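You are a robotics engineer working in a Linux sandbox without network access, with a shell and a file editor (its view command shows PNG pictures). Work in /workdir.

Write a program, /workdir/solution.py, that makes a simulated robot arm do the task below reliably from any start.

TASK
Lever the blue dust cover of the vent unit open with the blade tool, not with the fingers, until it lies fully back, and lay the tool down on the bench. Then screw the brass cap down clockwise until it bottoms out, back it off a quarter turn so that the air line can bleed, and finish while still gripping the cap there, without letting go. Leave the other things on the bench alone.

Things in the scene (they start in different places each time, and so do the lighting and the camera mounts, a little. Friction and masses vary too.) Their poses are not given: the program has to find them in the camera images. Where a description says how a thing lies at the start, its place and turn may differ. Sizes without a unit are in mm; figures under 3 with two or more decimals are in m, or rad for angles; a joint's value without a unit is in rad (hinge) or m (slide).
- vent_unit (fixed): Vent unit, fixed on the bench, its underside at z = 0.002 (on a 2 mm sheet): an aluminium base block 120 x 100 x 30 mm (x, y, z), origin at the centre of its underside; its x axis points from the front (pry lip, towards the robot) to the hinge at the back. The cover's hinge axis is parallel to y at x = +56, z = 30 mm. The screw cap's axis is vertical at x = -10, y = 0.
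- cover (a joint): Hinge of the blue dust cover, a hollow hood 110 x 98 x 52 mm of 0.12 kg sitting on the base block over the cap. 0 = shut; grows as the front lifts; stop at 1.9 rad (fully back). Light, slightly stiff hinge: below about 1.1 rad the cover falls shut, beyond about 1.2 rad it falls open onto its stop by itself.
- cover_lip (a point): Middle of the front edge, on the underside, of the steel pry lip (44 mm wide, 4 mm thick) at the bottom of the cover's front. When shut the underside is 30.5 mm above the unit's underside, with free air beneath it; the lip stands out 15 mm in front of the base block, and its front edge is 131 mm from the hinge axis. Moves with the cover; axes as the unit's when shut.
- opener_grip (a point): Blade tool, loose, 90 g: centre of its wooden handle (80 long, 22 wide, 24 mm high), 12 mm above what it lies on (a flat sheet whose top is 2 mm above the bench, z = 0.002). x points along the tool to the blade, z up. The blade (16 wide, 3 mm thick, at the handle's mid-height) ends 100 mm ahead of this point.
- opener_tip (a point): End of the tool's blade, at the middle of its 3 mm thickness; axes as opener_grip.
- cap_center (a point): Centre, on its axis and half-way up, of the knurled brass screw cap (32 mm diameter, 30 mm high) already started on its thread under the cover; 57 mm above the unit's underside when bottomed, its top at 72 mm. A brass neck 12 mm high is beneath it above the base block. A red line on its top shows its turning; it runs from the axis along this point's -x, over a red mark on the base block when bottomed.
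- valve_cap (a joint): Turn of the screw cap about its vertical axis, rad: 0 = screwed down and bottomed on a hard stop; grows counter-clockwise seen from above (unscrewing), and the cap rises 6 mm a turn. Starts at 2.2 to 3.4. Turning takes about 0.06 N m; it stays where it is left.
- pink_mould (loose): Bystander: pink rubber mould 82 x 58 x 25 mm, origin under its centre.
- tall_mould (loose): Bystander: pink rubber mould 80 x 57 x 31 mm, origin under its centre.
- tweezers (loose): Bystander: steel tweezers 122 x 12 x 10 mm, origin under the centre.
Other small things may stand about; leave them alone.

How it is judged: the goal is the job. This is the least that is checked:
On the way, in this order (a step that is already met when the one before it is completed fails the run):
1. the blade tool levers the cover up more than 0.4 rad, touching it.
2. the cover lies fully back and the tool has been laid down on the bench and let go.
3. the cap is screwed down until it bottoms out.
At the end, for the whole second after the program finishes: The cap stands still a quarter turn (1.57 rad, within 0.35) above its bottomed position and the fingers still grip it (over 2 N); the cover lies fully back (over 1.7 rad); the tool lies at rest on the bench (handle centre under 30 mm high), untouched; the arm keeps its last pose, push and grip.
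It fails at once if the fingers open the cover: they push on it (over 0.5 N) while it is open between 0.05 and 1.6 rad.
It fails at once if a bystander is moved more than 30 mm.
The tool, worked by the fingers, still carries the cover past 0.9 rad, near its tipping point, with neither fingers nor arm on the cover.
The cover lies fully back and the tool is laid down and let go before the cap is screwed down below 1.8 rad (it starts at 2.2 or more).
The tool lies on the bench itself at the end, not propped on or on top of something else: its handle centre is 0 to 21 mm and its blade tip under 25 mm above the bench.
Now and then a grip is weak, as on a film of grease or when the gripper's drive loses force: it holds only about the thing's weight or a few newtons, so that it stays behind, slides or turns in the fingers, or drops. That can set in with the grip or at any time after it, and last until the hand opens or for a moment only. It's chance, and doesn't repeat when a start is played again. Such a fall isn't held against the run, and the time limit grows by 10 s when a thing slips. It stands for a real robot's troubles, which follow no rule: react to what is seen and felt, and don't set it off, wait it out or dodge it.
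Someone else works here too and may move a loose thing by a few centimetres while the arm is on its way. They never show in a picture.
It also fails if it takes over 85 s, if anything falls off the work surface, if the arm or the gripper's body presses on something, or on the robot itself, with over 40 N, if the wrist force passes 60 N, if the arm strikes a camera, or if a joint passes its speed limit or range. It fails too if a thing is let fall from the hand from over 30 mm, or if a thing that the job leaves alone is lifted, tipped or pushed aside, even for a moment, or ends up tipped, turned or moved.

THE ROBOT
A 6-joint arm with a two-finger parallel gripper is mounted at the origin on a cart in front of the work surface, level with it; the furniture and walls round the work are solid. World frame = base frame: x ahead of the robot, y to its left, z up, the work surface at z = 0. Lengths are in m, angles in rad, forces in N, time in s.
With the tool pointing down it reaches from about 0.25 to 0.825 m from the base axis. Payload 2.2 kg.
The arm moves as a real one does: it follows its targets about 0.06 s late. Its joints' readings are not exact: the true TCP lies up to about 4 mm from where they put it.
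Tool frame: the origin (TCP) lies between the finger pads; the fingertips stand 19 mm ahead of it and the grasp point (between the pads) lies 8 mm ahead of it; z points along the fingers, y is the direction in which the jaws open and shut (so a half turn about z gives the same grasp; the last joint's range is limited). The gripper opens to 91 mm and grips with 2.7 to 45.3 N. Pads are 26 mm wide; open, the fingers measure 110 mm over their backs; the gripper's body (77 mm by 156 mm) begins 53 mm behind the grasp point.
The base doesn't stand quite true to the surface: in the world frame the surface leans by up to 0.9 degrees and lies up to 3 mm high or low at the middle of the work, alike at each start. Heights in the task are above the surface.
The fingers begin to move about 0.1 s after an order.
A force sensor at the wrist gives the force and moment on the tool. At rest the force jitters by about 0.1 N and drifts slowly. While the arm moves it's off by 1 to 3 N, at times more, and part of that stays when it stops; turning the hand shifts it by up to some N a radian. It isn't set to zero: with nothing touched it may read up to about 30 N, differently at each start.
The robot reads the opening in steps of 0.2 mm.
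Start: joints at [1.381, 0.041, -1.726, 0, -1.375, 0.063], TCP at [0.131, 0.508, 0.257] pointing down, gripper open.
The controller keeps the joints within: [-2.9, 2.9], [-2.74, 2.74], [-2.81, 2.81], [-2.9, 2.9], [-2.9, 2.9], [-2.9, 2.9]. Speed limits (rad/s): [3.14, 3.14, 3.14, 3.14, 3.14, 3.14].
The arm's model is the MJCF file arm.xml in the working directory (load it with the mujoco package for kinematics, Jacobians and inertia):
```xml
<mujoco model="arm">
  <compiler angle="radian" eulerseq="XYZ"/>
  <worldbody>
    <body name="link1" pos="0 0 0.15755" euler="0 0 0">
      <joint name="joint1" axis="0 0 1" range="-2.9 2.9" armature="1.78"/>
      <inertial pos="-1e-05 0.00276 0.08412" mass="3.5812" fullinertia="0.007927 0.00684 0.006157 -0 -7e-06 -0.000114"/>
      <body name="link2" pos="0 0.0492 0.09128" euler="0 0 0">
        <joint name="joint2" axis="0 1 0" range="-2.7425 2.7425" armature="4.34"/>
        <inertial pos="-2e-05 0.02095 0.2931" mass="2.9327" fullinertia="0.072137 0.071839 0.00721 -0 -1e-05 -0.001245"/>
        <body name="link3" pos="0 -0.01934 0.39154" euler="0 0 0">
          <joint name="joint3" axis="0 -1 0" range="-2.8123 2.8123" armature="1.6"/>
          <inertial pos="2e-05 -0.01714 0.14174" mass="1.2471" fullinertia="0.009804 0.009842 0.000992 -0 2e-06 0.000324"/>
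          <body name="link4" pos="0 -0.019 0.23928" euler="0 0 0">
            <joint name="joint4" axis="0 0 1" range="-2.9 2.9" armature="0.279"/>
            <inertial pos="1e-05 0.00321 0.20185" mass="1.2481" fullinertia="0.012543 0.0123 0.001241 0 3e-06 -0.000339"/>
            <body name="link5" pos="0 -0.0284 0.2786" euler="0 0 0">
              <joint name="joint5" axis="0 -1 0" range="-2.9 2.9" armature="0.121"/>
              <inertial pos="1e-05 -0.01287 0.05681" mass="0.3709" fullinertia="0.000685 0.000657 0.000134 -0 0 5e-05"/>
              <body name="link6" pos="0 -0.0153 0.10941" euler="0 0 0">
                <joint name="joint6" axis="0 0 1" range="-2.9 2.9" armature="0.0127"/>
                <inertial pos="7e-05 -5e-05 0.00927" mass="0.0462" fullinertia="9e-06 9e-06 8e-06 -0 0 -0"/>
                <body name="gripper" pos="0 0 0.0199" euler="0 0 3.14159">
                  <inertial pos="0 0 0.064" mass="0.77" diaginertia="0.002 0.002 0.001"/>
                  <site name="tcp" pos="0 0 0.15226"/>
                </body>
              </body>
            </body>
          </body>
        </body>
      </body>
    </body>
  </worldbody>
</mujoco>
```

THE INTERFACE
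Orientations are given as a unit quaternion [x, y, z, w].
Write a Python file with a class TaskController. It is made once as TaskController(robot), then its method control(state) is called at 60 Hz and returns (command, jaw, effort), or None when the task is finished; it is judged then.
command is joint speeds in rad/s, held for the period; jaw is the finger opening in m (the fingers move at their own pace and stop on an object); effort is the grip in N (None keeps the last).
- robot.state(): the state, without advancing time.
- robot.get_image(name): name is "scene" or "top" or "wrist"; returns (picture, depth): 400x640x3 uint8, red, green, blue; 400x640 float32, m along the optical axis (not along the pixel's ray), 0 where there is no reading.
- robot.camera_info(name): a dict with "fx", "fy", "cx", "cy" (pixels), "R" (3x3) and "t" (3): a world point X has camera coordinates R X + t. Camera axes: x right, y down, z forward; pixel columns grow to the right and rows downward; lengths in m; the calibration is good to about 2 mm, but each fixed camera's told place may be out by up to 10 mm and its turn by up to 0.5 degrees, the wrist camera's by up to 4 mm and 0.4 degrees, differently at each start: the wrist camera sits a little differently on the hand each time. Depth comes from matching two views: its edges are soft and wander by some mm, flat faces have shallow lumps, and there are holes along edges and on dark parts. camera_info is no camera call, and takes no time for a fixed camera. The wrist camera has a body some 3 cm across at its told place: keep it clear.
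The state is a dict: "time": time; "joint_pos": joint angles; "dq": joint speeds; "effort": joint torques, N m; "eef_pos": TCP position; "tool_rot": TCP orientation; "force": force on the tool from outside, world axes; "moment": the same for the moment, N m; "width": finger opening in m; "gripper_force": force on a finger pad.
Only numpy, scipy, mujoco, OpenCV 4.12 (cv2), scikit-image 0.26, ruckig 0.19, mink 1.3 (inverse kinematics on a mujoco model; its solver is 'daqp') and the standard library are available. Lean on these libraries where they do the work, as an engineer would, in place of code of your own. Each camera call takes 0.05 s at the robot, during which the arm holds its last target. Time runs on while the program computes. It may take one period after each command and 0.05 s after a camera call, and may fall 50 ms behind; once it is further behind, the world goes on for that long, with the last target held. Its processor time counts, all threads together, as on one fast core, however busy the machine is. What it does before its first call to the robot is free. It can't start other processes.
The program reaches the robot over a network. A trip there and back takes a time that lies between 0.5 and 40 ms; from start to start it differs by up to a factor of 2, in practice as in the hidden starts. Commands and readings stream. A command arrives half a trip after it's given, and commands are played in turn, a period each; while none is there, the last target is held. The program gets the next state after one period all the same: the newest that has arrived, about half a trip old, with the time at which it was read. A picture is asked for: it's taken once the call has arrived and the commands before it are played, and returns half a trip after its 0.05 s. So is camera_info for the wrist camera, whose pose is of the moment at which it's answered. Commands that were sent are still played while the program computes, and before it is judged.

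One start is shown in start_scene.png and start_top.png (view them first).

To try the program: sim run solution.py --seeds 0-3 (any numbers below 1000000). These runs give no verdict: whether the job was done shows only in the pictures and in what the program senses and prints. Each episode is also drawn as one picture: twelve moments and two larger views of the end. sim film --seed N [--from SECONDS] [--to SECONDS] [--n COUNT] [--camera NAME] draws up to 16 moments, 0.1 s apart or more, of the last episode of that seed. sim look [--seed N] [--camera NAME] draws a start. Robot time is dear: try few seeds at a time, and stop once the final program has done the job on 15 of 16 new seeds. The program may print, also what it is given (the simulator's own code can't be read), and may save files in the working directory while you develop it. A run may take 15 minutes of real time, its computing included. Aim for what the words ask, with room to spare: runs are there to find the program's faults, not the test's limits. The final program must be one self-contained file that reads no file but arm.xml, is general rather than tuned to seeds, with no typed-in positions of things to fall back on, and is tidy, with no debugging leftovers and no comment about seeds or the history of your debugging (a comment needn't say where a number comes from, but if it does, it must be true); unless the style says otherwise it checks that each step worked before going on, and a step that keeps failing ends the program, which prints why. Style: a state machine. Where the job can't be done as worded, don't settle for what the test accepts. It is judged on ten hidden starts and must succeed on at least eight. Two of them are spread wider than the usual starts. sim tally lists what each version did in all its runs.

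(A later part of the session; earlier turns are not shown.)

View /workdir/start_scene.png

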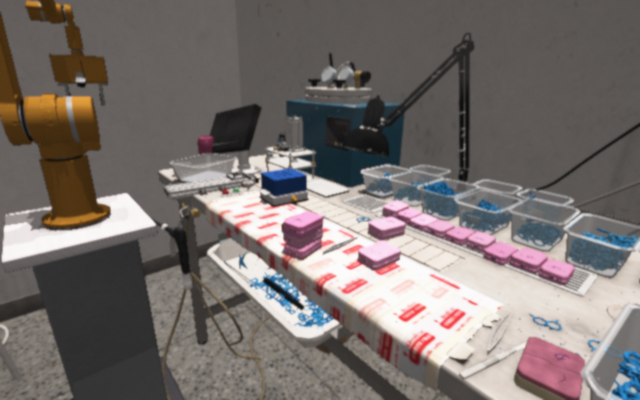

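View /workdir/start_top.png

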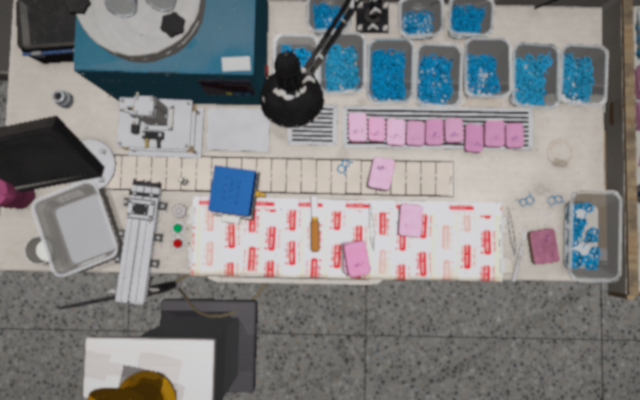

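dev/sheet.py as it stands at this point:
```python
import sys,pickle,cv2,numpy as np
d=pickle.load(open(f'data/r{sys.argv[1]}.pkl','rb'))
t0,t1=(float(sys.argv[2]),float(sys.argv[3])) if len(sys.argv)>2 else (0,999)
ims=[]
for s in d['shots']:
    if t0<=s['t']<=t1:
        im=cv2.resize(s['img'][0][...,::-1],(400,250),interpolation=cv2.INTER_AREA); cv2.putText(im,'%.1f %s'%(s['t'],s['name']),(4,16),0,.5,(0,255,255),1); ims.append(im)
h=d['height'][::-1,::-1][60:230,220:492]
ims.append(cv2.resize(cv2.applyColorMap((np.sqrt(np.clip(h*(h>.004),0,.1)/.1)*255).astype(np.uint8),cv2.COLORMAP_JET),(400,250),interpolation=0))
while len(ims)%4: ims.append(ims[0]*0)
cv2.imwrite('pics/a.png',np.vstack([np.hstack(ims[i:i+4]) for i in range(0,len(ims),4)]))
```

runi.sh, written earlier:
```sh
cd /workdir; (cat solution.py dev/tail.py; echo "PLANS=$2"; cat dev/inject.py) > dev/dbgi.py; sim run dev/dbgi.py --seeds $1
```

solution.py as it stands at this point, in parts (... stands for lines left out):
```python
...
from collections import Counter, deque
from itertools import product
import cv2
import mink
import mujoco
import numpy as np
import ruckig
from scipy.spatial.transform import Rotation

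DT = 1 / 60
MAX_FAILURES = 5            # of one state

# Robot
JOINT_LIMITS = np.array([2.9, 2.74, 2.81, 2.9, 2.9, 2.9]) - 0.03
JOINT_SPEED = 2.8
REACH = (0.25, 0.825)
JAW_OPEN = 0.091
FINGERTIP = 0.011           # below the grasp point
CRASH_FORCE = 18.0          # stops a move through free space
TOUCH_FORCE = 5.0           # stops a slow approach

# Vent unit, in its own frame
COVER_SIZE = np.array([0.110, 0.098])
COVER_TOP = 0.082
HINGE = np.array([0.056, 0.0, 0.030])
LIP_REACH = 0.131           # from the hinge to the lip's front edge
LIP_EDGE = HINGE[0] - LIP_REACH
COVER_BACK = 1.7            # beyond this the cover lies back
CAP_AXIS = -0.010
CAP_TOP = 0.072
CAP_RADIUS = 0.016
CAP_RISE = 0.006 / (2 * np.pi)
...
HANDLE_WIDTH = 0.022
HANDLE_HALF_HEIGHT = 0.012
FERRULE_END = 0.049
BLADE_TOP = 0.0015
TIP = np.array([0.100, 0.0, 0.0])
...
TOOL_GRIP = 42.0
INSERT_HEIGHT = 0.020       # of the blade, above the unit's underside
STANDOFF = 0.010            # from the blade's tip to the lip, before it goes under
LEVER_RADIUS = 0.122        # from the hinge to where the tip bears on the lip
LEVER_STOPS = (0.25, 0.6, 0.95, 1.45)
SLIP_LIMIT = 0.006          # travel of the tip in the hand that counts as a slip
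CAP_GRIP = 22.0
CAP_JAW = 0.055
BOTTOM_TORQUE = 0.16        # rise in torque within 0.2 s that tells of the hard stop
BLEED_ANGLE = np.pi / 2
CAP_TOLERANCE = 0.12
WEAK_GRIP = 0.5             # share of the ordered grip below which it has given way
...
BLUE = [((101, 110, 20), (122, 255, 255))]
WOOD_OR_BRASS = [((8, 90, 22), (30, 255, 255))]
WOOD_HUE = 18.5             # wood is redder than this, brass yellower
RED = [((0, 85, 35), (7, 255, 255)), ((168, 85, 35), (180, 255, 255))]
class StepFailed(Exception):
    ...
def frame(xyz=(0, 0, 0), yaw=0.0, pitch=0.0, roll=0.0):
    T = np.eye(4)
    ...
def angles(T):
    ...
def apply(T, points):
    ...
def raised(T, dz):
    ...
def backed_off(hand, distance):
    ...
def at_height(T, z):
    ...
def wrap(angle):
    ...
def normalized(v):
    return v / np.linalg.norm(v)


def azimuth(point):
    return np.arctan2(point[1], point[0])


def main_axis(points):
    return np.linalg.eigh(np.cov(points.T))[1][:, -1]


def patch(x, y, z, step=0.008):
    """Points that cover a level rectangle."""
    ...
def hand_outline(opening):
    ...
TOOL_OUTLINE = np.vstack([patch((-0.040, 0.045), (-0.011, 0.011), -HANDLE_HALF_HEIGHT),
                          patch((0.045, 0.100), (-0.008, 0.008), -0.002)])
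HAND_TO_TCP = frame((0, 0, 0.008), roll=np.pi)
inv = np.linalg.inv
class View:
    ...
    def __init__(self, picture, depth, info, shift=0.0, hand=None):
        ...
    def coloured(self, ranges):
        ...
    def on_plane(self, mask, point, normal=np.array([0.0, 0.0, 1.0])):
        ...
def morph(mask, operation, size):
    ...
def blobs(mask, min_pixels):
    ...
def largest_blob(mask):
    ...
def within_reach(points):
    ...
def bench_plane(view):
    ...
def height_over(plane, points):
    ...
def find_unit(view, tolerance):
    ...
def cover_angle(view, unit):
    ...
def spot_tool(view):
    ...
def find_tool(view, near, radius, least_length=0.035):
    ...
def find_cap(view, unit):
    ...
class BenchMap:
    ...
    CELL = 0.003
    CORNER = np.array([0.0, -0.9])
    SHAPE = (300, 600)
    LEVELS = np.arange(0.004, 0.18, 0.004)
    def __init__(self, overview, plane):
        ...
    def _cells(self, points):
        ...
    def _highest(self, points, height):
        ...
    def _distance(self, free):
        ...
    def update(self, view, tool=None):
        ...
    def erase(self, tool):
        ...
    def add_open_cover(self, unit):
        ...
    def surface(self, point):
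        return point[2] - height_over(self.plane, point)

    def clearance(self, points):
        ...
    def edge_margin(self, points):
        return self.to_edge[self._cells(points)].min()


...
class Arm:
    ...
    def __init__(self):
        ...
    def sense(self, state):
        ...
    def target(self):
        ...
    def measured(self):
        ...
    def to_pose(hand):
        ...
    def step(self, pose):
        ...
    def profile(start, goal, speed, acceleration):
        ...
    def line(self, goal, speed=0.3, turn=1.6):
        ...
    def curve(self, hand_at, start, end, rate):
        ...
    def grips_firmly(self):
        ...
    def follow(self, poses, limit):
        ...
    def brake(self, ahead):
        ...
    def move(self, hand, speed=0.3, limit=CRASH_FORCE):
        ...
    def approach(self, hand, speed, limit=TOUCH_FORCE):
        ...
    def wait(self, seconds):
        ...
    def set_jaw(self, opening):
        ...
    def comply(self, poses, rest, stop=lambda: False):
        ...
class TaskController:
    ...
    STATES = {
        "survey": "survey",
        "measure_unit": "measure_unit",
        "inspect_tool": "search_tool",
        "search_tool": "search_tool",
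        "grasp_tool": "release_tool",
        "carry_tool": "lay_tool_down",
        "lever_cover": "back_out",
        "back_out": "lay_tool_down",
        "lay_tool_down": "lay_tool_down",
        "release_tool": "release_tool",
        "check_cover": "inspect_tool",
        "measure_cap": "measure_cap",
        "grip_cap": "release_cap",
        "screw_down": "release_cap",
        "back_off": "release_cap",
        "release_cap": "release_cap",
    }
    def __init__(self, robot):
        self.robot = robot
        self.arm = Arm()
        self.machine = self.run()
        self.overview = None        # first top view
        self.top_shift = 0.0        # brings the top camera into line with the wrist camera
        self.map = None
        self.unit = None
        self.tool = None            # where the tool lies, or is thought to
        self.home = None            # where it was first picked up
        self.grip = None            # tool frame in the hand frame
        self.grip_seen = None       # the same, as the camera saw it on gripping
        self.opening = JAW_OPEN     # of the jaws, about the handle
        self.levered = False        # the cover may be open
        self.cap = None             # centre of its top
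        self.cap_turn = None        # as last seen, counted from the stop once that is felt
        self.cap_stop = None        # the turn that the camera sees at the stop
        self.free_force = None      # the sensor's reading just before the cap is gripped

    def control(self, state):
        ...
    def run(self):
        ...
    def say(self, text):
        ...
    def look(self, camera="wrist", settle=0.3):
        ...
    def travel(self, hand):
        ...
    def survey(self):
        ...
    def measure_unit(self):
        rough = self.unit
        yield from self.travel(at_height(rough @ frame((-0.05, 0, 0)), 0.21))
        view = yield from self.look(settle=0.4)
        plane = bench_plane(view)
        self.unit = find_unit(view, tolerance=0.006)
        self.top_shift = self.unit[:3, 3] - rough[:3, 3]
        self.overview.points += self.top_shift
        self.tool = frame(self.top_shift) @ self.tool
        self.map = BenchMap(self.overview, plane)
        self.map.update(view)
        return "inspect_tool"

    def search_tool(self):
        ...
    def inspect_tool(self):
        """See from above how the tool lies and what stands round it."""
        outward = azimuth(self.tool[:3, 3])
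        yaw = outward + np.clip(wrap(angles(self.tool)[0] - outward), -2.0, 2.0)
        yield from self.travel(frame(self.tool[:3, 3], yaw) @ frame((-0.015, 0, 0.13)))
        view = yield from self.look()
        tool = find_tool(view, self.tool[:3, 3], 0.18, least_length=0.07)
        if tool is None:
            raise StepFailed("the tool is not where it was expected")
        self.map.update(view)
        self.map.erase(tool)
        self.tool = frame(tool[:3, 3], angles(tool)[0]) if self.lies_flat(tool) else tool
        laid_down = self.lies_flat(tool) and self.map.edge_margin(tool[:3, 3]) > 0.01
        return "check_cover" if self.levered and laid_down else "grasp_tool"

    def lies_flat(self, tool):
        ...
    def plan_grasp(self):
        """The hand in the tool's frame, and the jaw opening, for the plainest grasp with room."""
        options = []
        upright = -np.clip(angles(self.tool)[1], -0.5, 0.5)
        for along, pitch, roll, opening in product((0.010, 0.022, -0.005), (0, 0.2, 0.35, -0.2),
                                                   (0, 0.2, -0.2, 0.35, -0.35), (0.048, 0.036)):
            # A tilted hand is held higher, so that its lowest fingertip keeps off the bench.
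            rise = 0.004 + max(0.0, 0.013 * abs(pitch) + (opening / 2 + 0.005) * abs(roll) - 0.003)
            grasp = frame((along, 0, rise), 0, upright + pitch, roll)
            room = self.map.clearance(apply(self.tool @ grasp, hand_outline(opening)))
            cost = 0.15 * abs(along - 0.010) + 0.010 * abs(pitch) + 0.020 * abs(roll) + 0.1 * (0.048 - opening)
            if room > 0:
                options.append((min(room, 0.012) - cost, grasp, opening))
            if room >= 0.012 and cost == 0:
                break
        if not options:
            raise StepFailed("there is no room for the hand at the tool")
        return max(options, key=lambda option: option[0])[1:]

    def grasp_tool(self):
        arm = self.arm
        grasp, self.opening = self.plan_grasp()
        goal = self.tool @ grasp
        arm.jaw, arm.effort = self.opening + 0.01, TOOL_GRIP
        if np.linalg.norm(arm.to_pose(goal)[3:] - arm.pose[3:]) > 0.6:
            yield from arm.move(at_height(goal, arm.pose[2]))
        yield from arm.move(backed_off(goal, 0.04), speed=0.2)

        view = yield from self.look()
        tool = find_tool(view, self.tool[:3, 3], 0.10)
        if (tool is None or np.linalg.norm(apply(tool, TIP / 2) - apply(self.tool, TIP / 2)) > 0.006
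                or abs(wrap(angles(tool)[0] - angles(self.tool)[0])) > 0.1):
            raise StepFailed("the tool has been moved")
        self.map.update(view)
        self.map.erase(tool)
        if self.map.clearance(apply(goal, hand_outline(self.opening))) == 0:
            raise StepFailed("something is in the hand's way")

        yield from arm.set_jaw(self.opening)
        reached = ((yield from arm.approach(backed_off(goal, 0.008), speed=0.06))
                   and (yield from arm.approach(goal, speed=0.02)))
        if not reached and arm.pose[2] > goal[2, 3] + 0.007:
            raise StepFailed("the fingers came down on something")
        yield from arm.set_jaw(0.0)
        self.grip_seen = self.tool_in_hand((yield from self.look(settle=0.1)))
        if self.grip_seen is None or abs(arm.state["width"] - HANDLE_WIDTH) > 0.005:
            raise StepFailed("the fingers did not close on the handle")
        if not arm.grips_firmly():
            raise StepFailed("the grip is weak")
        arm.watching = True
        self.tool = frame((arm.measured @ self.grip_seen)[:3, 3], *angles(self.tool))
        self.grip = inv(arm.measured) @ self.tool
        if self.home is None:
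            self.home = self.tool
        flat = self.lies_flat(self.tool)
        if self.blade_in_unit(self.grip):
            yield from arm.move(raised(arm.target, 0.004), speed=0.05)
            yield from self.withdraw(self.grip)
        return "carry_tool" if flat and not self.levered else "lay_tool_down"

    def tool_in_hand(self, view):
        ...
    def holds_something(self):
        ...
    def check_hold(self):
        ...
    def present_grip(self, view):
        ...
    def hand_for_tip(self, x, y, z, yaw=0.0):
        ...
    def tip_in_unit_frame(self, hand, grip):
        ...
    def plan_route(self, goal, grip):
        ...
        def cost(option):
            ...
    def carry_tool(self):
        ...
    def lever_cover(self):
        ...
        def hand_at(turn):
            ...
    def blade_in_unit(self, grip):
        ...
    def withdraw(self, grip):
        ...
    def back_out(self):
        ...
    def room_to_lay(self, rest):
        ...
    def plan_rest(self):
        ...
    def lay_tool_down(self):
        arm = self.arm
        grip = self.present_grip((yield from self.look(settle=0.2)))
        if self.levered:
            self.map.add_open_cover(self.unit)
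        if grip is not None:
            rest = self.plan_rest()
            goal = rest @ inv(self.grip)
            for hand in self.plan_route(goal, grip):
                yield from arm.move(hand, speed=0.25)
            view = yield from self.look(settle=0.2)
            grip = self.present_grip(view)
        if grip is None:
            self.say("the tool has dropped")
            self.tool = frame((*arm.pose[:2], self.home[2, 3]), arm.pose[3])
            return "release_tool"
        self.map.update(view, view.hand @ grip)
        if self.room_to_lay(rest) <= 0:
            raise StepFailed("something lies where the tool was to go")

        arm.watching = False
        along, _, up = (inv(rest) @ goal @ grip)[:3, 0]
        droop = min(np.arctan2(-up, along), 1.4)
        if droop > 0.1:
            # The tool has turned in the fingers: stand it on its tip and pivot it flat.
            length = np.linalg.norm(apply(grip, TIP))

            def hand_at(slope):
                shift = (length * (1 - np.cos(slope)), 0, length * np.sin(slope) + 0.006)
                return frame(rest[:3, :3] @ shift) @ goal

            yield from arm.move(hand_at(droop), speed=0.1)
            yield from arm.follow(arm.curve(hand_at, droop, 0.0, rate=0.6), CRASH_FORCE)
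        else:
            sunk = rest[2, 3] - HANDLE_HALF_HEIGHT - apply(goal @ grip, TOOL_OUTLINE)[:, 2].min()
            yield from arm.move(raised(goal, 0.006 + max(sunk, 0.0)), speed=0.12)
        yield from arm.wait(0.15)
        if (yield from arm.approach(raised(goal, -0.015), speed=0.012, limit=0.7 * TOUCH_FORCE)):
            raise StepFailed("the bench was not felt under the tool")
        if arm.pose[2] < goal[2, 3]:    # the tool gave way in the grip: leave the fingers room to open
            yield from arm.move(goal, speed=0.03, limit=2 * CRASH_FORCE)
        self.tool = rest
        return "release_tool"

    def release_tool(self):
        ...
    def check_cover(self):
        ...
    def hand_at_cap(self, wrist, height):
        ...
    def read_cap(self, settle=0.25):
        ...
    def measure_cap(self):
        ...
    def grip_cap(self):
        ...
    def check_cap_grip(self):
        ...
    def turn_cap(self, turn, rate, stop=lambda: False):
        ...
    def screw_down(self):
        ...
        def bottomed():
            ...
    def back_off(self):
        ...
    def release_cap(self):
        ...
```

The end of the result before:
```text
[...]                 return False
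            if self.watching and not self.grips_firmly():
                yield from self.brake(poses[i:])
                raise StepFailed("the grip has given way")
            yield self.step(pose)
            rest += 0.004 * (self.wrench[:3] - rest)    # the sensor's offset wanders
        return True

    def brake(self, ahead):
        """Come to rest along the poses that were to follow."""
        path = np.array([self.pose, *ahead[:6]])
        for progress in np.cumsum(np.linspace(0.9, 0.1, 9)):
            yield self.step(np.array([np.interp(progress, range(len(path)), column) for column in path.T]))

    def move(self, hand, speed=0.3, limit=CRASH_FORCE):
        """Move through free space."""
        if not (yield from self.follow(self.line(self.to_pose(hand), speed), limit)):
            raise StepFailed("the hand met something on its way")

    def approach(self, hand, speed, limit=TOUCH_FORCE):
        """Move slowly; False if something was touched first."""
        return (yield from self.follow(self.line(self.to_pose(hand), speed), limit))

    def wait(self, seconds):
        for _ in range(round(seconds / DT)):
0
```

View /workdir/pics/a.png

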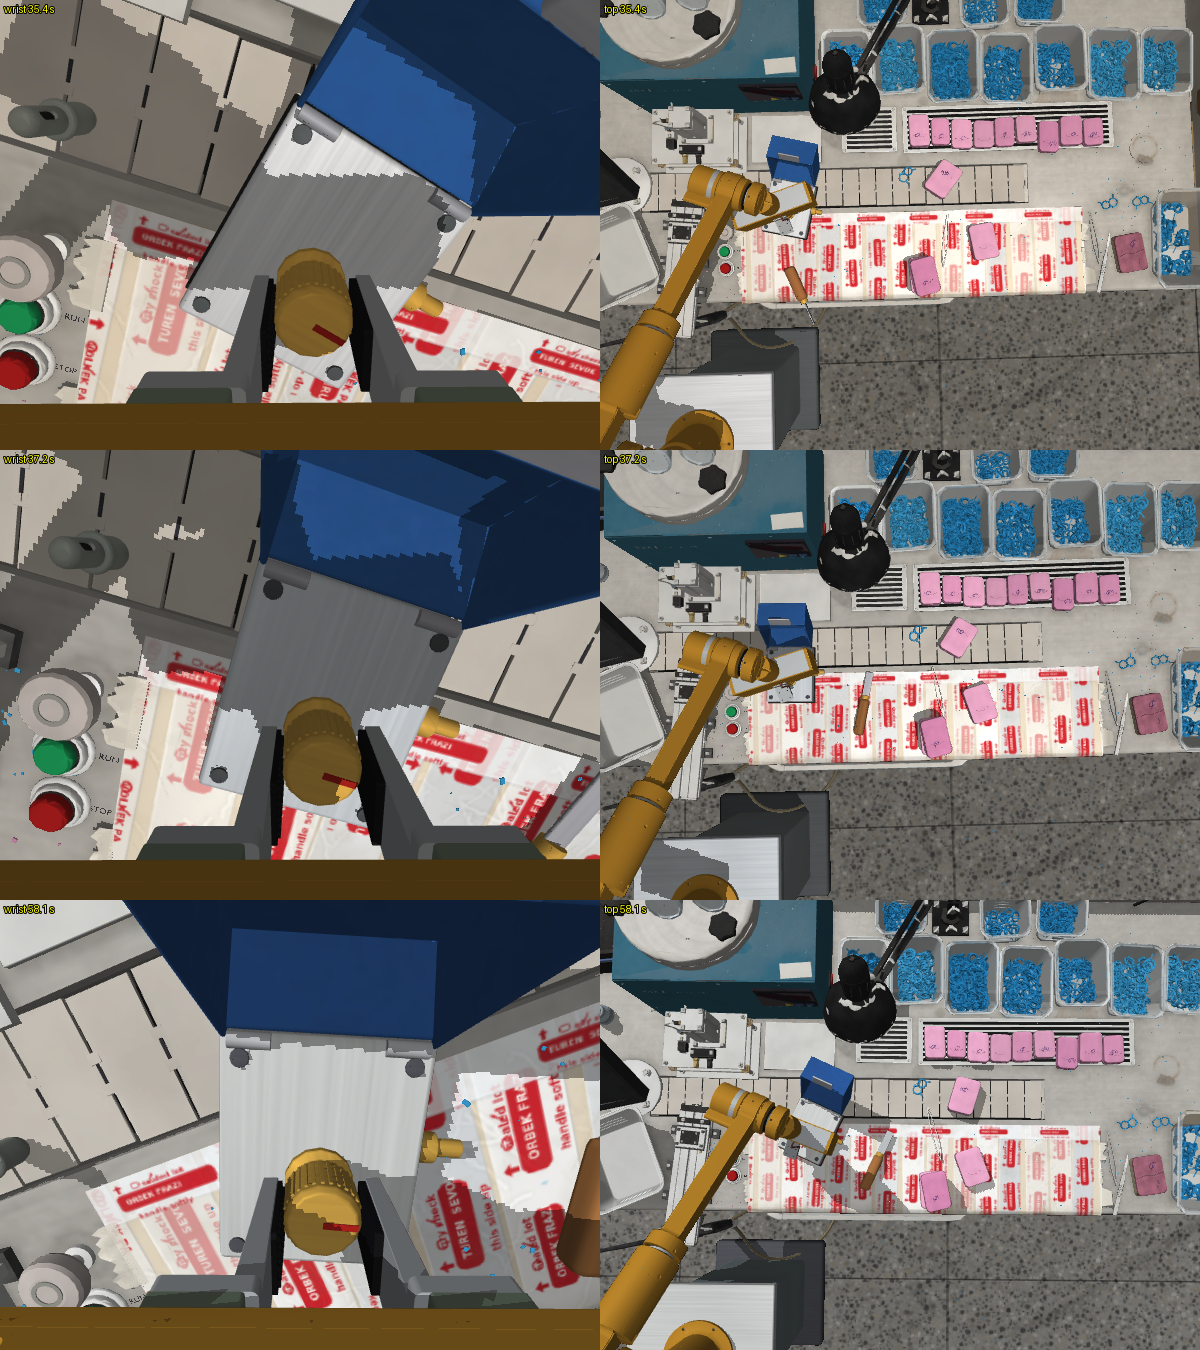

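```bash
cd /workdir; cat > dev/ed4.py <<'E'
s=open('solution.py').read()
def rep(a,b,n=1):
    global s
    assert s.count(a)==n,(s.count(a),a); s=s.replace(a,b)
rep("JOINT_SPEED = 2.8\n","JOINT_SPEED = 2.8\nWRIST_TURN = 2.7            # furthest the hand is turned from the outward direction\n")
rep("        self.levered = False        # the cover may be open\n","        self.dropped = False        # the tool fell, and has yet to be picked up and laid down\n        self.levered = False        # the cover may be open\n")
rep('''        outward = azimuth(self.tool[:3, 3])
        yaw = outward + np.clip(wrap(angles(self.tool)[0] - outward), -2.0, 2.0)
        yield from self.travel(frame(self.tool[:3, 3], yaw) @ frame((-0.015, 0, 0.13)))
''','''        yield from self.travel(frame(self.tool[:3, 3], reachable_yaw(self.tool)) @ frame((-0.015, 0, 0.13)))
''')
rep('''        laid_down = self.lies_flat(tool) and self.map.edge_margin(tool[:3, 3]) > 0.01
''','''        laid_down = self.lies_flat(tool) and not self.dropped
        self.dropped = False
''')
rep('''def main_axis(points):''','''def reachable_yaw(T):
    """The yaw nearest to a frame's own that the hand can take there."""
    outward = azimuth(T[:3, 3])
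    return outward + np.clip(wrap(angles(T)[0] - outward), -WRIST_TURN, WRIST_TURN)


def main_axis(points):''')
rep('''        upright = -np.clip(angles(self.tool)[1], -0.5, 0.5)
''','''        yaw, slope, _ = angles(self.tool)
        skew, upright = reachable_yaw(self.tool) - yaw, -np.clip(slope, -0.5, 0.5)
''')
rep("frame((along, 0, rise), 0, upright + pitch, roll)","frame((along, 0, rise), skew, upright + pitch, roll)")
rep('''        self.tool = frame((arm.measured @ self.grip_seen)[:3, 3], *angles(self.tool))
''','''        gripped = arm.measured @ self.grip_seen         # closing the jaws shifts and turns the tool
        self.tool = frame(gripped[:3, 3], angles(gripped)[0], angles(self.tool)[1])
''')
rep('''            self.say("the tool has dropped")
''','''            self.say("the tool has dropped")
            self.dropped = True
''')
rep("        return point[2] - height_over(self.plane, point)",'        """Height of the bench under a point."""\n        return point[2] - height_over(self.plane, point)')
rep("        return self.to_edge[",'        """Least distance of the points inside the bench\'s edge; negative beyond it."""\n        return self.to_edge[')
open('solution.py','w').write(s)
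E
python dev/ed4.py
cat >> dev/inject.py <<'E'
    def inspect_tool(s):
        if s.id=='6436' and not hasattr(s,'spoilt'):
            s.spoilt=1; s.tool=frame((0,0.3,0))@s.tool; print('   >>> wrong guess of the tool')
        return (yield from super().inspect_tool())
E
bash dev/runi.sh 10,14 "{'3314':('lever_cover',5.4,'drop',False),'6436':('lever_cover',1.3,'drop',False)}" | grep -v "in hand\| cap \["
```

```text
seed 10: ran (48.63 s, 0.08 s of it while the program computed)
  peaks (forces smoothed over 0.04 s; joint_speed as a share of its limit): {'wrist_N': 19.75, 'joint_speed': 0.52}
  printed:
      0.0 s  survey
      0.1 s  measure_unit
      2.6 s  inspect_tool
      3.9 s  grasp_tool
       unit [ 0.516 -0.206 -0.005] -0.21 tool [ 0.4292 -0.3855  0.0061] [-0.09  0.    0.  ] grasp [0.01  0.    0.004] [0. 0. 0.] 0.048 room 0.016
      7.4 s  grasp_tool failed: the grip is weak
      7.4 s  release_tool
      8.4 s  inspect_tool
     10.1 s  grasp_tool
       unit [ 0.516 -0.206 -0.005] -0.21 tool [ 0.4298 -0.3831  0.0062] [-0.09  0.    0.  ] grasp [0.01  0.    0.004] [0. 0. 0.] 0.048 room 0.016
     13.5 s  carry_tool
       route [([0.44, -0.384, 0.052], 0.126), ([0.342, -0.2, 0.052], 0.036), ([0.345, -0.171, 0.052], 0.042)]
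     16.9 s  lever_cover
       cover 0.3
       cover 0.65
       cover 0.99
       >>> inject ('lever_cover', 5.4, 'drop', False) 22.3667
     22.6 s  lever_cover failed: the grip has given way
     22.6 s  back_out
     23.6 s  lay_tool_down
     23.9 s  the tool has dropped
     23.9 s  release_tool
     25.2 s  inspect_tool
     26.1 s  grasp_tool
       unit [ 0.516 -0.206 -0.005] -0.21 tool [ 0.3546 -0.1538  0.0075] [2.75 0.   0.  ] grasp [0.01  0.    0.004] [0.43 0.   0.  ] 0.048 room 0.054
     29.5 s  grasp_tool failed: the tool has been moved
     29.5 s  release_tool
     30.3 s  inspect_tool
     31.8 s  check_cover
       cover 1.91
     34.5 s  measure_cap
     37.7 s  grip_cap
     40.0 s  screw_down
     44.5 s  back_off
     47.2 s  the cap stands 1.55 rad above its stop
     47.2 s  done
    id 3314
seed 14: ran (52.29 s, 0.14 s of it while the program computed)
  peaks (forces smoothed over 0.04 s; joint_speed as a share of its limit): {'wrist_N': 20.95, 'joint_speed': 0.53}
  printed:
      0.0 s  survey
      0.1 s  measure_unit
      2.6 s  inspect_tool
       >>> wrong guess of the tool
      3.8 s  inspect_tool failed: the tool is not where it was expected
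      3.8 s  search_tool
      4.9 s  inspect_tool
      6.5 s  grasp_tool
       unit [ 0.501 -0.195 -0.002] -0.01 tool [ 0.4132 -0.3628  0.0088] [0.09 0.   0.  ] grasp [0.01  0.    0.004] [-0.  0.  0.] 0.048 room 0.034
      9.9 s  carry_tool
       route [([0.423, -0.362, 0.054], 0.115), ([0.326, -0.247, 0.054], 0.015), ([0.326, -0.192, 0.054], 0.012)]
     13.0 s  lever_cover
       >>> inject ('lever_cover', 1.3, 'drop', False) 14.3583
     14.6 s  lever_cover failed: the grip has given way
     14.6 s  back_out
     15.2 s  lay_tool_down
     15.5 s  the tool has dropped
     15.5 s  release_tool
     16.8 s  inspect_tool
     18.2 s  grasp_tool
       unit [ 0.501 -0.195 -0.002] -0.01 tool [ 0.3295 -0.1986  0.0093] [-0.26  0.    0.  ] grasp [0.01  0.    0.004] [0. 0. 0.] 0.048 room 0.05
     22.2 s  carry_tool
       route [([0.33, -0.201, 0.054], 0.021), ([0.327, -0.192, 0.054], 0.013)]
     24.4 s  lever_cover
       cover 0.31
       cover 0.65
       cover 0.99
       cover 1.96
     30.8 s  lay_tool_down
       route [([0.453, -0.193, 0.151], 0.142), ([0.424, -0.362, 0.052], 0.115)]
     34.0 s  release_tool
     35.1 s  inspect_tool
     36.8 s  check_cover
       cover 1.91
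     38.1 s  measure_cap
     41.4 s  grip_cap
     43.7 s  screw_down
     48.2 s  back_off
     50.9 s  the cap stands 1.55 rad above its stop
     50.9 s  done
    id 6436
seed 10 drawn, picture: /workdir/pics/film_28_10.png
seed 14 drawn, picture: /workdir/pics/film_28_14.png
2 run
```

```bash
cd /workdir; cat > dev/t6.py <<'E'
import sys,pickle,glob; sys.path.insert(0,'.')
from solution import *
np.set_printoptions(suppress=True,precision=4)
d=pickle.load(open('data/r3314.pkl','rb'))
for s in d['shots']:
    if 25<s['t']<32:
        v=View(*s['img'],s['info'],hand=s['hand']);T=find_tool(v,np.array([.3546,-.1538,.0075]),.1);print(s['t'],angles(s['hand']),T is not None and (T[:3,3],apply(T,TIP/2),angles(T)))
E
python dev/t6.py; python dev/sheet.py 3314 25 32
```

View /workdir/pics/a.png

```text
25.9917 [-0.2145 -0.0023 -0.0013] (array([ 0.3546, -0.1538,  0.0075]), array([ 0.3084, -0.1345,  0.0075]), array([ 2.7456, -0.    ,  0.    ]))
29.4 [-3.109   0.0018  0.0007] (array([ 0.3644, -0.1599,  0.0076]), array([ 0.3182, -0.1407,  0.0076]), array([ 2.7468, -0.0015,  0.    ]))
31.75 [-3.1091  0.0005  0.0002] (array([ 0.3643, -0.1609,  0.0073]), array([ 0.3182, -0.1415,  0.0073]), array([2.7428, 0.0003, 0.    ]))
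```

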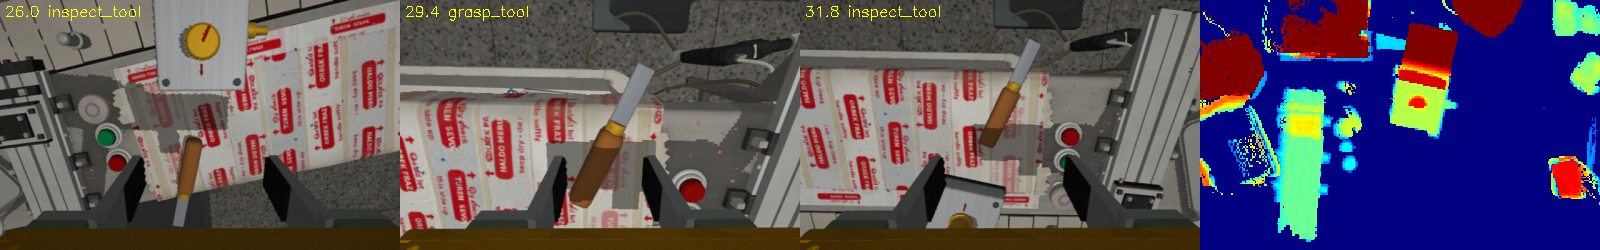

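```bash
cd /workdir; cat > dev/ed5.py <<'E'
s=open('solution.py').read()
i=s.index("        yield from self.travel(frame(self.tool[:3, 3], reachable_yaw"); j=s.index("        self.map.update(view)",i)
s=s[:i]+'''        tool = self.tool
        for _ in range(2):      # the camera's offset on the hand cancels only if it looks as it will grasp
            yaw = reachable_yaw(tool)
            yield from self.travel(frame(tool[:3, 3], yaw) @ frame((-0.015, 0, 0.13)))
            view = yield from self.look()
            tool = find_tool(view, tool[:3, 3], 0.18, least_length=0.07)
            if tool is None:
                raise StepFailed("the tool is not where it was expected")
            if abs(reachable_yaw(tool) - yaw) < 0.5:
                break
'''+s[j:]
open('solution.py','w').write(s)
E
python dev/ed5.py; bash dev/runi.sh 10 "{'3314':('lever_cover',5.4,'drop',False)}" | grep -v "in hand\| cap \["; sed -n '/^class TaskController/,$p' solution.py | sed -n 75,330p
```

```text
seed 10: ran (50.33 s, 0.14 s of it while the program computed)
  peaks (forces smoothed over 0.04 s; joint_speed as a share of its limit): {'wrist_N': 21.67, 'joint_speed': 0.52}
  printed:
      0.0 s  survey
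      0.1 s  measure_unit
      2.6 s  inspect_tool
      4.0 s  grasp_tool
       unit [ 0.516 -0.206 -0.005] -0.21 tool [ 0.4293 -0.3854  0.0062] [-0.09  0.    0.  ] grasp [0.01  0.    0.004] [0. 0. 0.] 0.048 room 0.013
      7.5 s  carry_tool
       route [([0.439, -0.386, 0.072], 0.126), ([0.348, -0.228, 0.072], 0.041), ([0.345, -0.171, 0.072], 0.039)]
     11.1 s  lever_cover
       cover 0.3
       cover 0.64
       cover 0.99
       >>> inject ('lever_cover', 5.4, 'drop', False) 16.5333
     16.8 s  lever_cover failed: the grip has given way
     16.8 s  back_out
     17.8 s  lay_tool_down
     18.1 s  the tool has dropped
     18.1 s  release_tool
     19.3 s  inspect_tool
     22.6 s  grasp_tool
       unit [ 0.516 -0.206 -0.005] -0.21 tool [ 0.3575 -0.1381  0.0054] [2.5 0.  0. ] grasp [0.01  0.    0.004] [-0.17  0.    0.  ] 0.048 room 0.024
     26.1 s  lay_tool_down
       route [([0.349, -0.132, 0.049], 0.041), ([0.347, -0.228, 0.049], 0.041), ([0.439, -0.388, 0.049], 0.127)]
     32.1 s  release_tool
     33.2 s  inspect_tool
     34.8 s  check_cover
       cover 1.91
     36.2 s  measure_cap
     39.5 s  grip_cap
     41.8 s  screw_down
     46.2 s  back_off
     48.9 s  the cap stands 1.55 rad above its stop
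     48.9 s  done
    id 3314
seed 10 drawn, picture: /workdir/pics/film_29_10.png
1 run
        z = min(hand[2, 3], 0.14)
        if self.arm.pose[2] < z - 0.02:
            yield from self.arm.move(at_height(self.arm.target, z))
        self.arm.jaw = JAW_OPEN
        yield from self.arm.move(hand, speed=0.5)

    # ---- finding things

    def survey(self):
        self.overview = yield from self.look("top", settle=0)
        self.unit = find_unit(self.overview, tolerance=0.02)
        self.tool = spot_tool(self.overview)
        return "measure_unit"

    def measure_unit(self):
        rough = self.unit
        yield from self.travel(at_height(rough @ frame((-0.05, 0, 0)), 0.21))
        view = yield from self.look(settle=0.4)
        plane = bench_plane(view)
        self.unit = find_unit(view, tolerance=0.006)
        self.top_shift = self.unit[:3, 3] - rough[:3, 3]
        self.overview.points += self.top_shift
        self.tool = frame(self.top_shift) @ self.tool
        self.map = BenchMap(self.overview, plane)
        self.map.update(view)
        return "inspect_tool"

    def search_tool(self):
        """Move out of the top camera's way and spot the tool afresh."""
        yield from self.travel(at_height(self.unit @ frame((-0.06, 0.10, 0)), 0.24))
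        self.tool = spot_tool((yield from self.look("top")))
        return "inspect_tool"

    def inspect_tool(self):
        """See from above how the tool lies and what stands round it."""
        tool = self.tool
        for _ in range(2):      # the camera's offset on the hand cancels only if it looks as it will grasp
            yaw = reachable_yaw(tool)
            yield from self.travel(frame(tool[:3, 3], yaw) @ frame((-0.015, 0, 0.13)))
            view = yield from self.look()
            tool = find_tool(view, tool[:3, 3], 0.18, least_length=0.07)
            if tool is None:
                raise StepFailed("the tool is not where it was expected")
            if abs(reachable_yaw(tool) - yaw) < 0.5:
                break
        self.map.update(view)
        self.map.erase(tool)
        self.tool = frame(tool[:3, 3], angles(tool)[0]) if self.lies_flat(tool) else tool
        laid_down = self.lies_flat(tool) and not self.dropped
        self.dropped = False
        return "check_cover" if self.levered and laid_down else "grasp_tool"

    def lies_flat(self, tool):
        height = height_over(self.map.plane, tool[:3, 3])
        return abs(angles(tool)[1]) < 0.07 and height < HANDLE_HALF_HEIGHT + 0.005

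    # ---- handling the tool

    def plan_grasp(self):
        """The hand in the tool's frame, and the jaw opening, for the plainest grasp with room."""
        options = []
        yaw, slope, _ = angles(self.tool)
        skew, upright = reachable_yaw(self.tool) - yaw, -np.clip(slope, -0.5, 0.5)
        for along, pitch, roll, opening in product((0.010, 0.022, -0.005), (0, 0.2, 0.35, -0.2),
                                                   (0, 0.2, -0.2, 0.35, -0.35), (0.048, 0.036)):
            # A tilted hand is held higher, so that its lowest fingertip keeps off the bench.
            rise = 0.004 + max(0.0, 0.013 * abs(pitch) + (opening / 2 + 0.005) * abs(roll) - 0.003)
            grasp = frame((along, 0, rise), skew, upright + pitch, roll)
            room = self.map.clearance(apply(self.tool @ grasp, hand_outline(opening)))
            cost = 0.15 * abs(along - 0.010) + 0.010 * abs(pitch) + 0.020 * abs(roll) + 0.1 * (0.048 - opening)
            if room > 0:
                options.append((min(room, 0.012) - cost, grasp, opening))
            if room >= 0.012 and cost == 0:
                break
        if not options:
            raise StepFailed("there is no room for the hand at the tool")
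        return max(options, key=lambda option: option[0])[1:]

    def grasp_tool(self):
        arm = self.arm
        grasp, self.opening = self.plan_grasp()
        goal = self.tool @ grasp
        arm.jaw, arm.effort = self.opening + 0.01, TOOL_GRIP
        if np.linalg.norm(arm.to_pose(goal)[3:] - arm.pose[3:]) > 0.6:
            yield from arm.move(at_height(goal, arm.pose[2]))
        yield from arm.move(backed_off(goal, 0.04), speed=0.2)

        view = yield from self.look()
        tool = find_tool(view, self.tool[:3, 3], 0.10)
        if (tool is None or np.linalg.norm(apply(tool, TIP / 2) - apply(self.tool, TIP / 2)) > 0.006
                or abs(wrap(angles(tool)[0] - angles(self.tool)[0])) > 0.1):
            raise StepFailed("the tool has been moved")
        self.map.update(view)
        self.map.erase(tool)
        if self.map.clearance(apply(goal, hand_outline(self.opening))) == 0:
            raise StepFailed("something is in the hand's way")

        yield from arm.set_jaw(self.opening)
        reached = ((yield from arm.approach(backed_off(goal, 0.008), speed=0.06))
                   and (yield from arm.approach(goal, speed=0.02)))
        if not reached and arm.pose[2] > goal[2, 3] + 0.007:
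            raise StepFailed("the fingers came down on something")
        yield from arm.set_jaw(0.0)
        self.grip_seen = self.tool_in_hand((yield from self.look(settle=0.1)))
        if self.grip_seen is None or abs(arm.state["width"] - HANDLE_WIDTH) > 0.005:
            raise StepFailed("the fingers did not close on the handle")
        if not arm.grips_firmly():
            raise StepFailed("the grip is weak")
        arm.watching = True
        gripped = arm.measured @ self.grip_seen         # closing the jaws shifts and turns the tool
        self.tool = frame(gripped[:3, 3], angles(gripped)[0], angles(self.tool)[1])
        self.grip = inv(arm.measured) @ self.tool
        if self.home is None:
            self.home = self.tool
        flat = self.lies_flat(self.tool)
        if self.blade_in_unit(self.grip):
            yield from arm.move(raised(arm.target, 0.004), speed=0.05)
            yield from self.withdraw(self.grip)
        return "carry_tool" if flat and not self.levered else "lay_tool_down"

    def tool_in_hand(self, view):
        """The tool frame in the hand as the camera sees it, or None."""
        tool = find_tool(view, view.hand[:3, 3], 0.075) if self.holds_something() else None
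        return None if tool is None else inv(view.hand) @ tool

    def holds_something(self):
        return self.arm.state["width"] > 0.002

    def check_hold(self):
        """Make sure the tool sits in the hand as it was gripped; returns the view."""
        view = yield from self.look(settle=0.2)
        seen = self.tool_in_hand(view)
        if seen is None:
            raise StepFailed("the tool is not seen in the fingers")
        slip = np.linalg.norm(apply(seen, TIP) - apply(self.grip_seen, TIP))
        if slip > SLIP_LIMIT:
            raise StepFailed(f"the tool has slipped by {1000 * slip:.0f} mm at its tip")
        return view

    def present_grip(self, view):
        """The tool frame in the hand, slipped or not; None if the fingers are empty."""
        if not self.holds_something():
            return None
        seen = self.tool_in_hand(view)
        if seen is None:        # held but out of sight: reckon with it hanging by its handle
            return frame(pitch=1.4) @ self.grip
        return seen @ inv(self.grip_seen) @ self.grip

    def hand_for_tip(self, x, y, z, yaw=0.0):
        """The hand frame that puts the blade's tip at a place in the unit's frame."""
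        return self.unit @ frame((x, y, z), yaw) @ frame(-TIP) @ inv(self.grip)

    def tip_in_unit_frame(self, hand, grip):
        return apply(inv(self.unit) @ hand @ grip, TIP)

    def plan_route(self, goal, grip):
        """Hand frames from here to above the goal: clear, low, and away from the bench's edge."""
        start = self.arm.target
        outline = np.vstack([hand_outline(HANDLE_WIDTH), apply(grip, TOOL_OUTLINE)])
        hang = start[2, 3] - apply(start, outline)[:, 2].min()
        side = np.sign(max((self.tip_in_unit_frame(hand, grip)[1] for hand in (start, goal)), key=abs))
        corners = [self.hand_for_tip(x, side * y, 0, side * yaw)
                   for x, y, yaw in product((-0.070, -0.085), (0.055, 0.075), (0.0, 0.3))]
        margin = min(0.04, self.map.edge_margin(goal[:3, 3]))

        def cost(option):
            height, via = option
            return 0.3 * height + sum(0.003 + max(0, margin - self.map.edge_margin(hand[:3, 3])) for hand in via)

        for height, via in sorted(product((0.04, 0.06, 0.10, 0.14), [[]] + [[c] for c in corners]), key=cost):
            z = self.map.surface(goal[:3, 3]) + height + hang
            route = [at_height(start, max(z, start[2, 3]))] + [at_height(hand, z) for hand in via + [goal]]
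            poses = np.vstack([np.linspace(self.arm.to_pose(a), self.arm.to_pose(b), 25)[1:]
                               for a, b in zip(route, route[1:])])
            turns = Rotation.from_euler("ZYX", poses[:, 3:]).as_matrix()
            swept = outline @ turns.transpose(0, 2, 1) + poses[:, None, :3]
            if self.map.clearance(swept.reshape(-1, 3)) > 0.008:
                return route
        raise StepFailed("there is no clear way for the tool")

    def carry_tool(self):
        goal = self.hand_for_tip(LIP_EDGE - STANDOFF, 0, INSERT_HEIGHT)
        lift, *route = self.plan_route(goal, self.grip)
        yield from self.arm.move(lift, speed=0.15)
        yield from self.check_hold()
        for hand in route:
            yield from self.arm.move(hand, speed=0.25)
        yield from self.check_hold()
        yield from self.arm.move(goal, speed=0.1)
        return "lever_cover"

    def lever_cover(self):
        """Slide the blade under the lip, then take its tip round the hinge."""
        arm = self.arm

        def hand_at(turn):
            return self.hand_for_tip(HINGE[0] - LEVER_RADIUS * np.cos(turn), 0,
                                     HINGE[2] + LEVER_RADIUS * np.sin(turn) - BLADE_TOP)

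        turn = np.arcsin((INSERT_HEIGHT + BLADE_TOP - HINGE[2]) / LEVER_RADIUS)
        yield from arm.wait(0.15)
        if not (yield from arm.approach(hand_at(turn), speed=0.03)):
            raise StepFailed("the blade did not go under the lip")
        for stop in LEVER_STOPS:
            self.levered = stop > 0.9
            if not (yield from arm.follow(arm.curve(hand_at, turn, stop, rate=0.6), 2 * TOUCH_FORCE)):
                raise StepFailed("the cover resists")
            turn = stop
            if stop == LEVER_STOPS[-1]:
                view, least = (yield from self.look("top", settle=0.5)), COVER_BACK
            else:
                view, least = (yield from self.check_hold()), stop - 0.15
            angle = cover_angle(view, self.unit)
            if angle is not None and angle < least:     # if it is hidden now, check_cover will tell
                raise StepFailed(f"the cover stands at only {angle:.2f} rad")
        return "lay_tool_down"

    def blade_in_unit(self, grip):
        x, y, _ = self.tip_in_unit_frame(self.arm.target, grip)
        return LIP_EDGE - 0.003 < x < HINGE[0] and abs(y) < COVER_SIZE[1] / 2 + 0.008

    def withdraw(self, grip):
        """Draw the blade straight back until it is outside the lip's sweep."""
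        x, _, z = self.tip_in_unit_frame(self.arm.target, grip) - HINGE
        sweep = np.sqrt(max(0.0, (LIP_REACH + STANDOFF) ** 2 - max(z, 0.0) ** 2))
        back = max(0.0, x + sweep)
        yield from self.arm.move(frame(-back * self.unit[:3, 0]) @ self.arm.target, speed=0.08)

    def back_out(self):
        grip = self.present_grip((yield from self.look(settle=0.2)))
        if grip is not None and self.blade_in_unit(grip):
            yield from self.withdraw(grip)
        return "lay_tool_down"

    def room_to_lay(self, rest):
        """Least gap between tool or hand and other things or the bench's edge, with the tool laid there."""
        footprint = apply(rest, TOOL_OUTLINE * (1, 1, 0) - (0, 0, HANDLE_HALF_HEIGHT))
        hand = apply(rest @ inv(self.grip), hand_outline(self.opening))
        return min(self.map.clearance(np.vstack([footprint, hand])), self.map.edge_margin(footprint) - 0.015)

    def plan_rest(self):
        """A bare place for the tool, with room for the hand, near to where it was found."""
        best_score, best = -np.inf, None
        shifts = np.arange(-0.075, 0.076, 0.015)
        for dx, dy in sorted(product(shifts, shifts), key=np.linalg.norm):
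            cost = 0.1 * np.hypot(dx, dy)
            if 0.025 - cost <= best_score:
                break
            place = self.home[:3, 3] + (dx, dy, 0)
            place[2] = self.map.surface(place) + HANDLE_HALF_HEIGHT
            for yaw in (angles(self.home)[0], angles(self.unit)[0]):
                rest = frame(place, yaw)
                room = self.room_to_lay(rest)
                if room > 0.005 and min(room, 0.025) - cost > best_score:
                    best_score, best = min(room, 0.025) - cost, rest
        if best is None:
```

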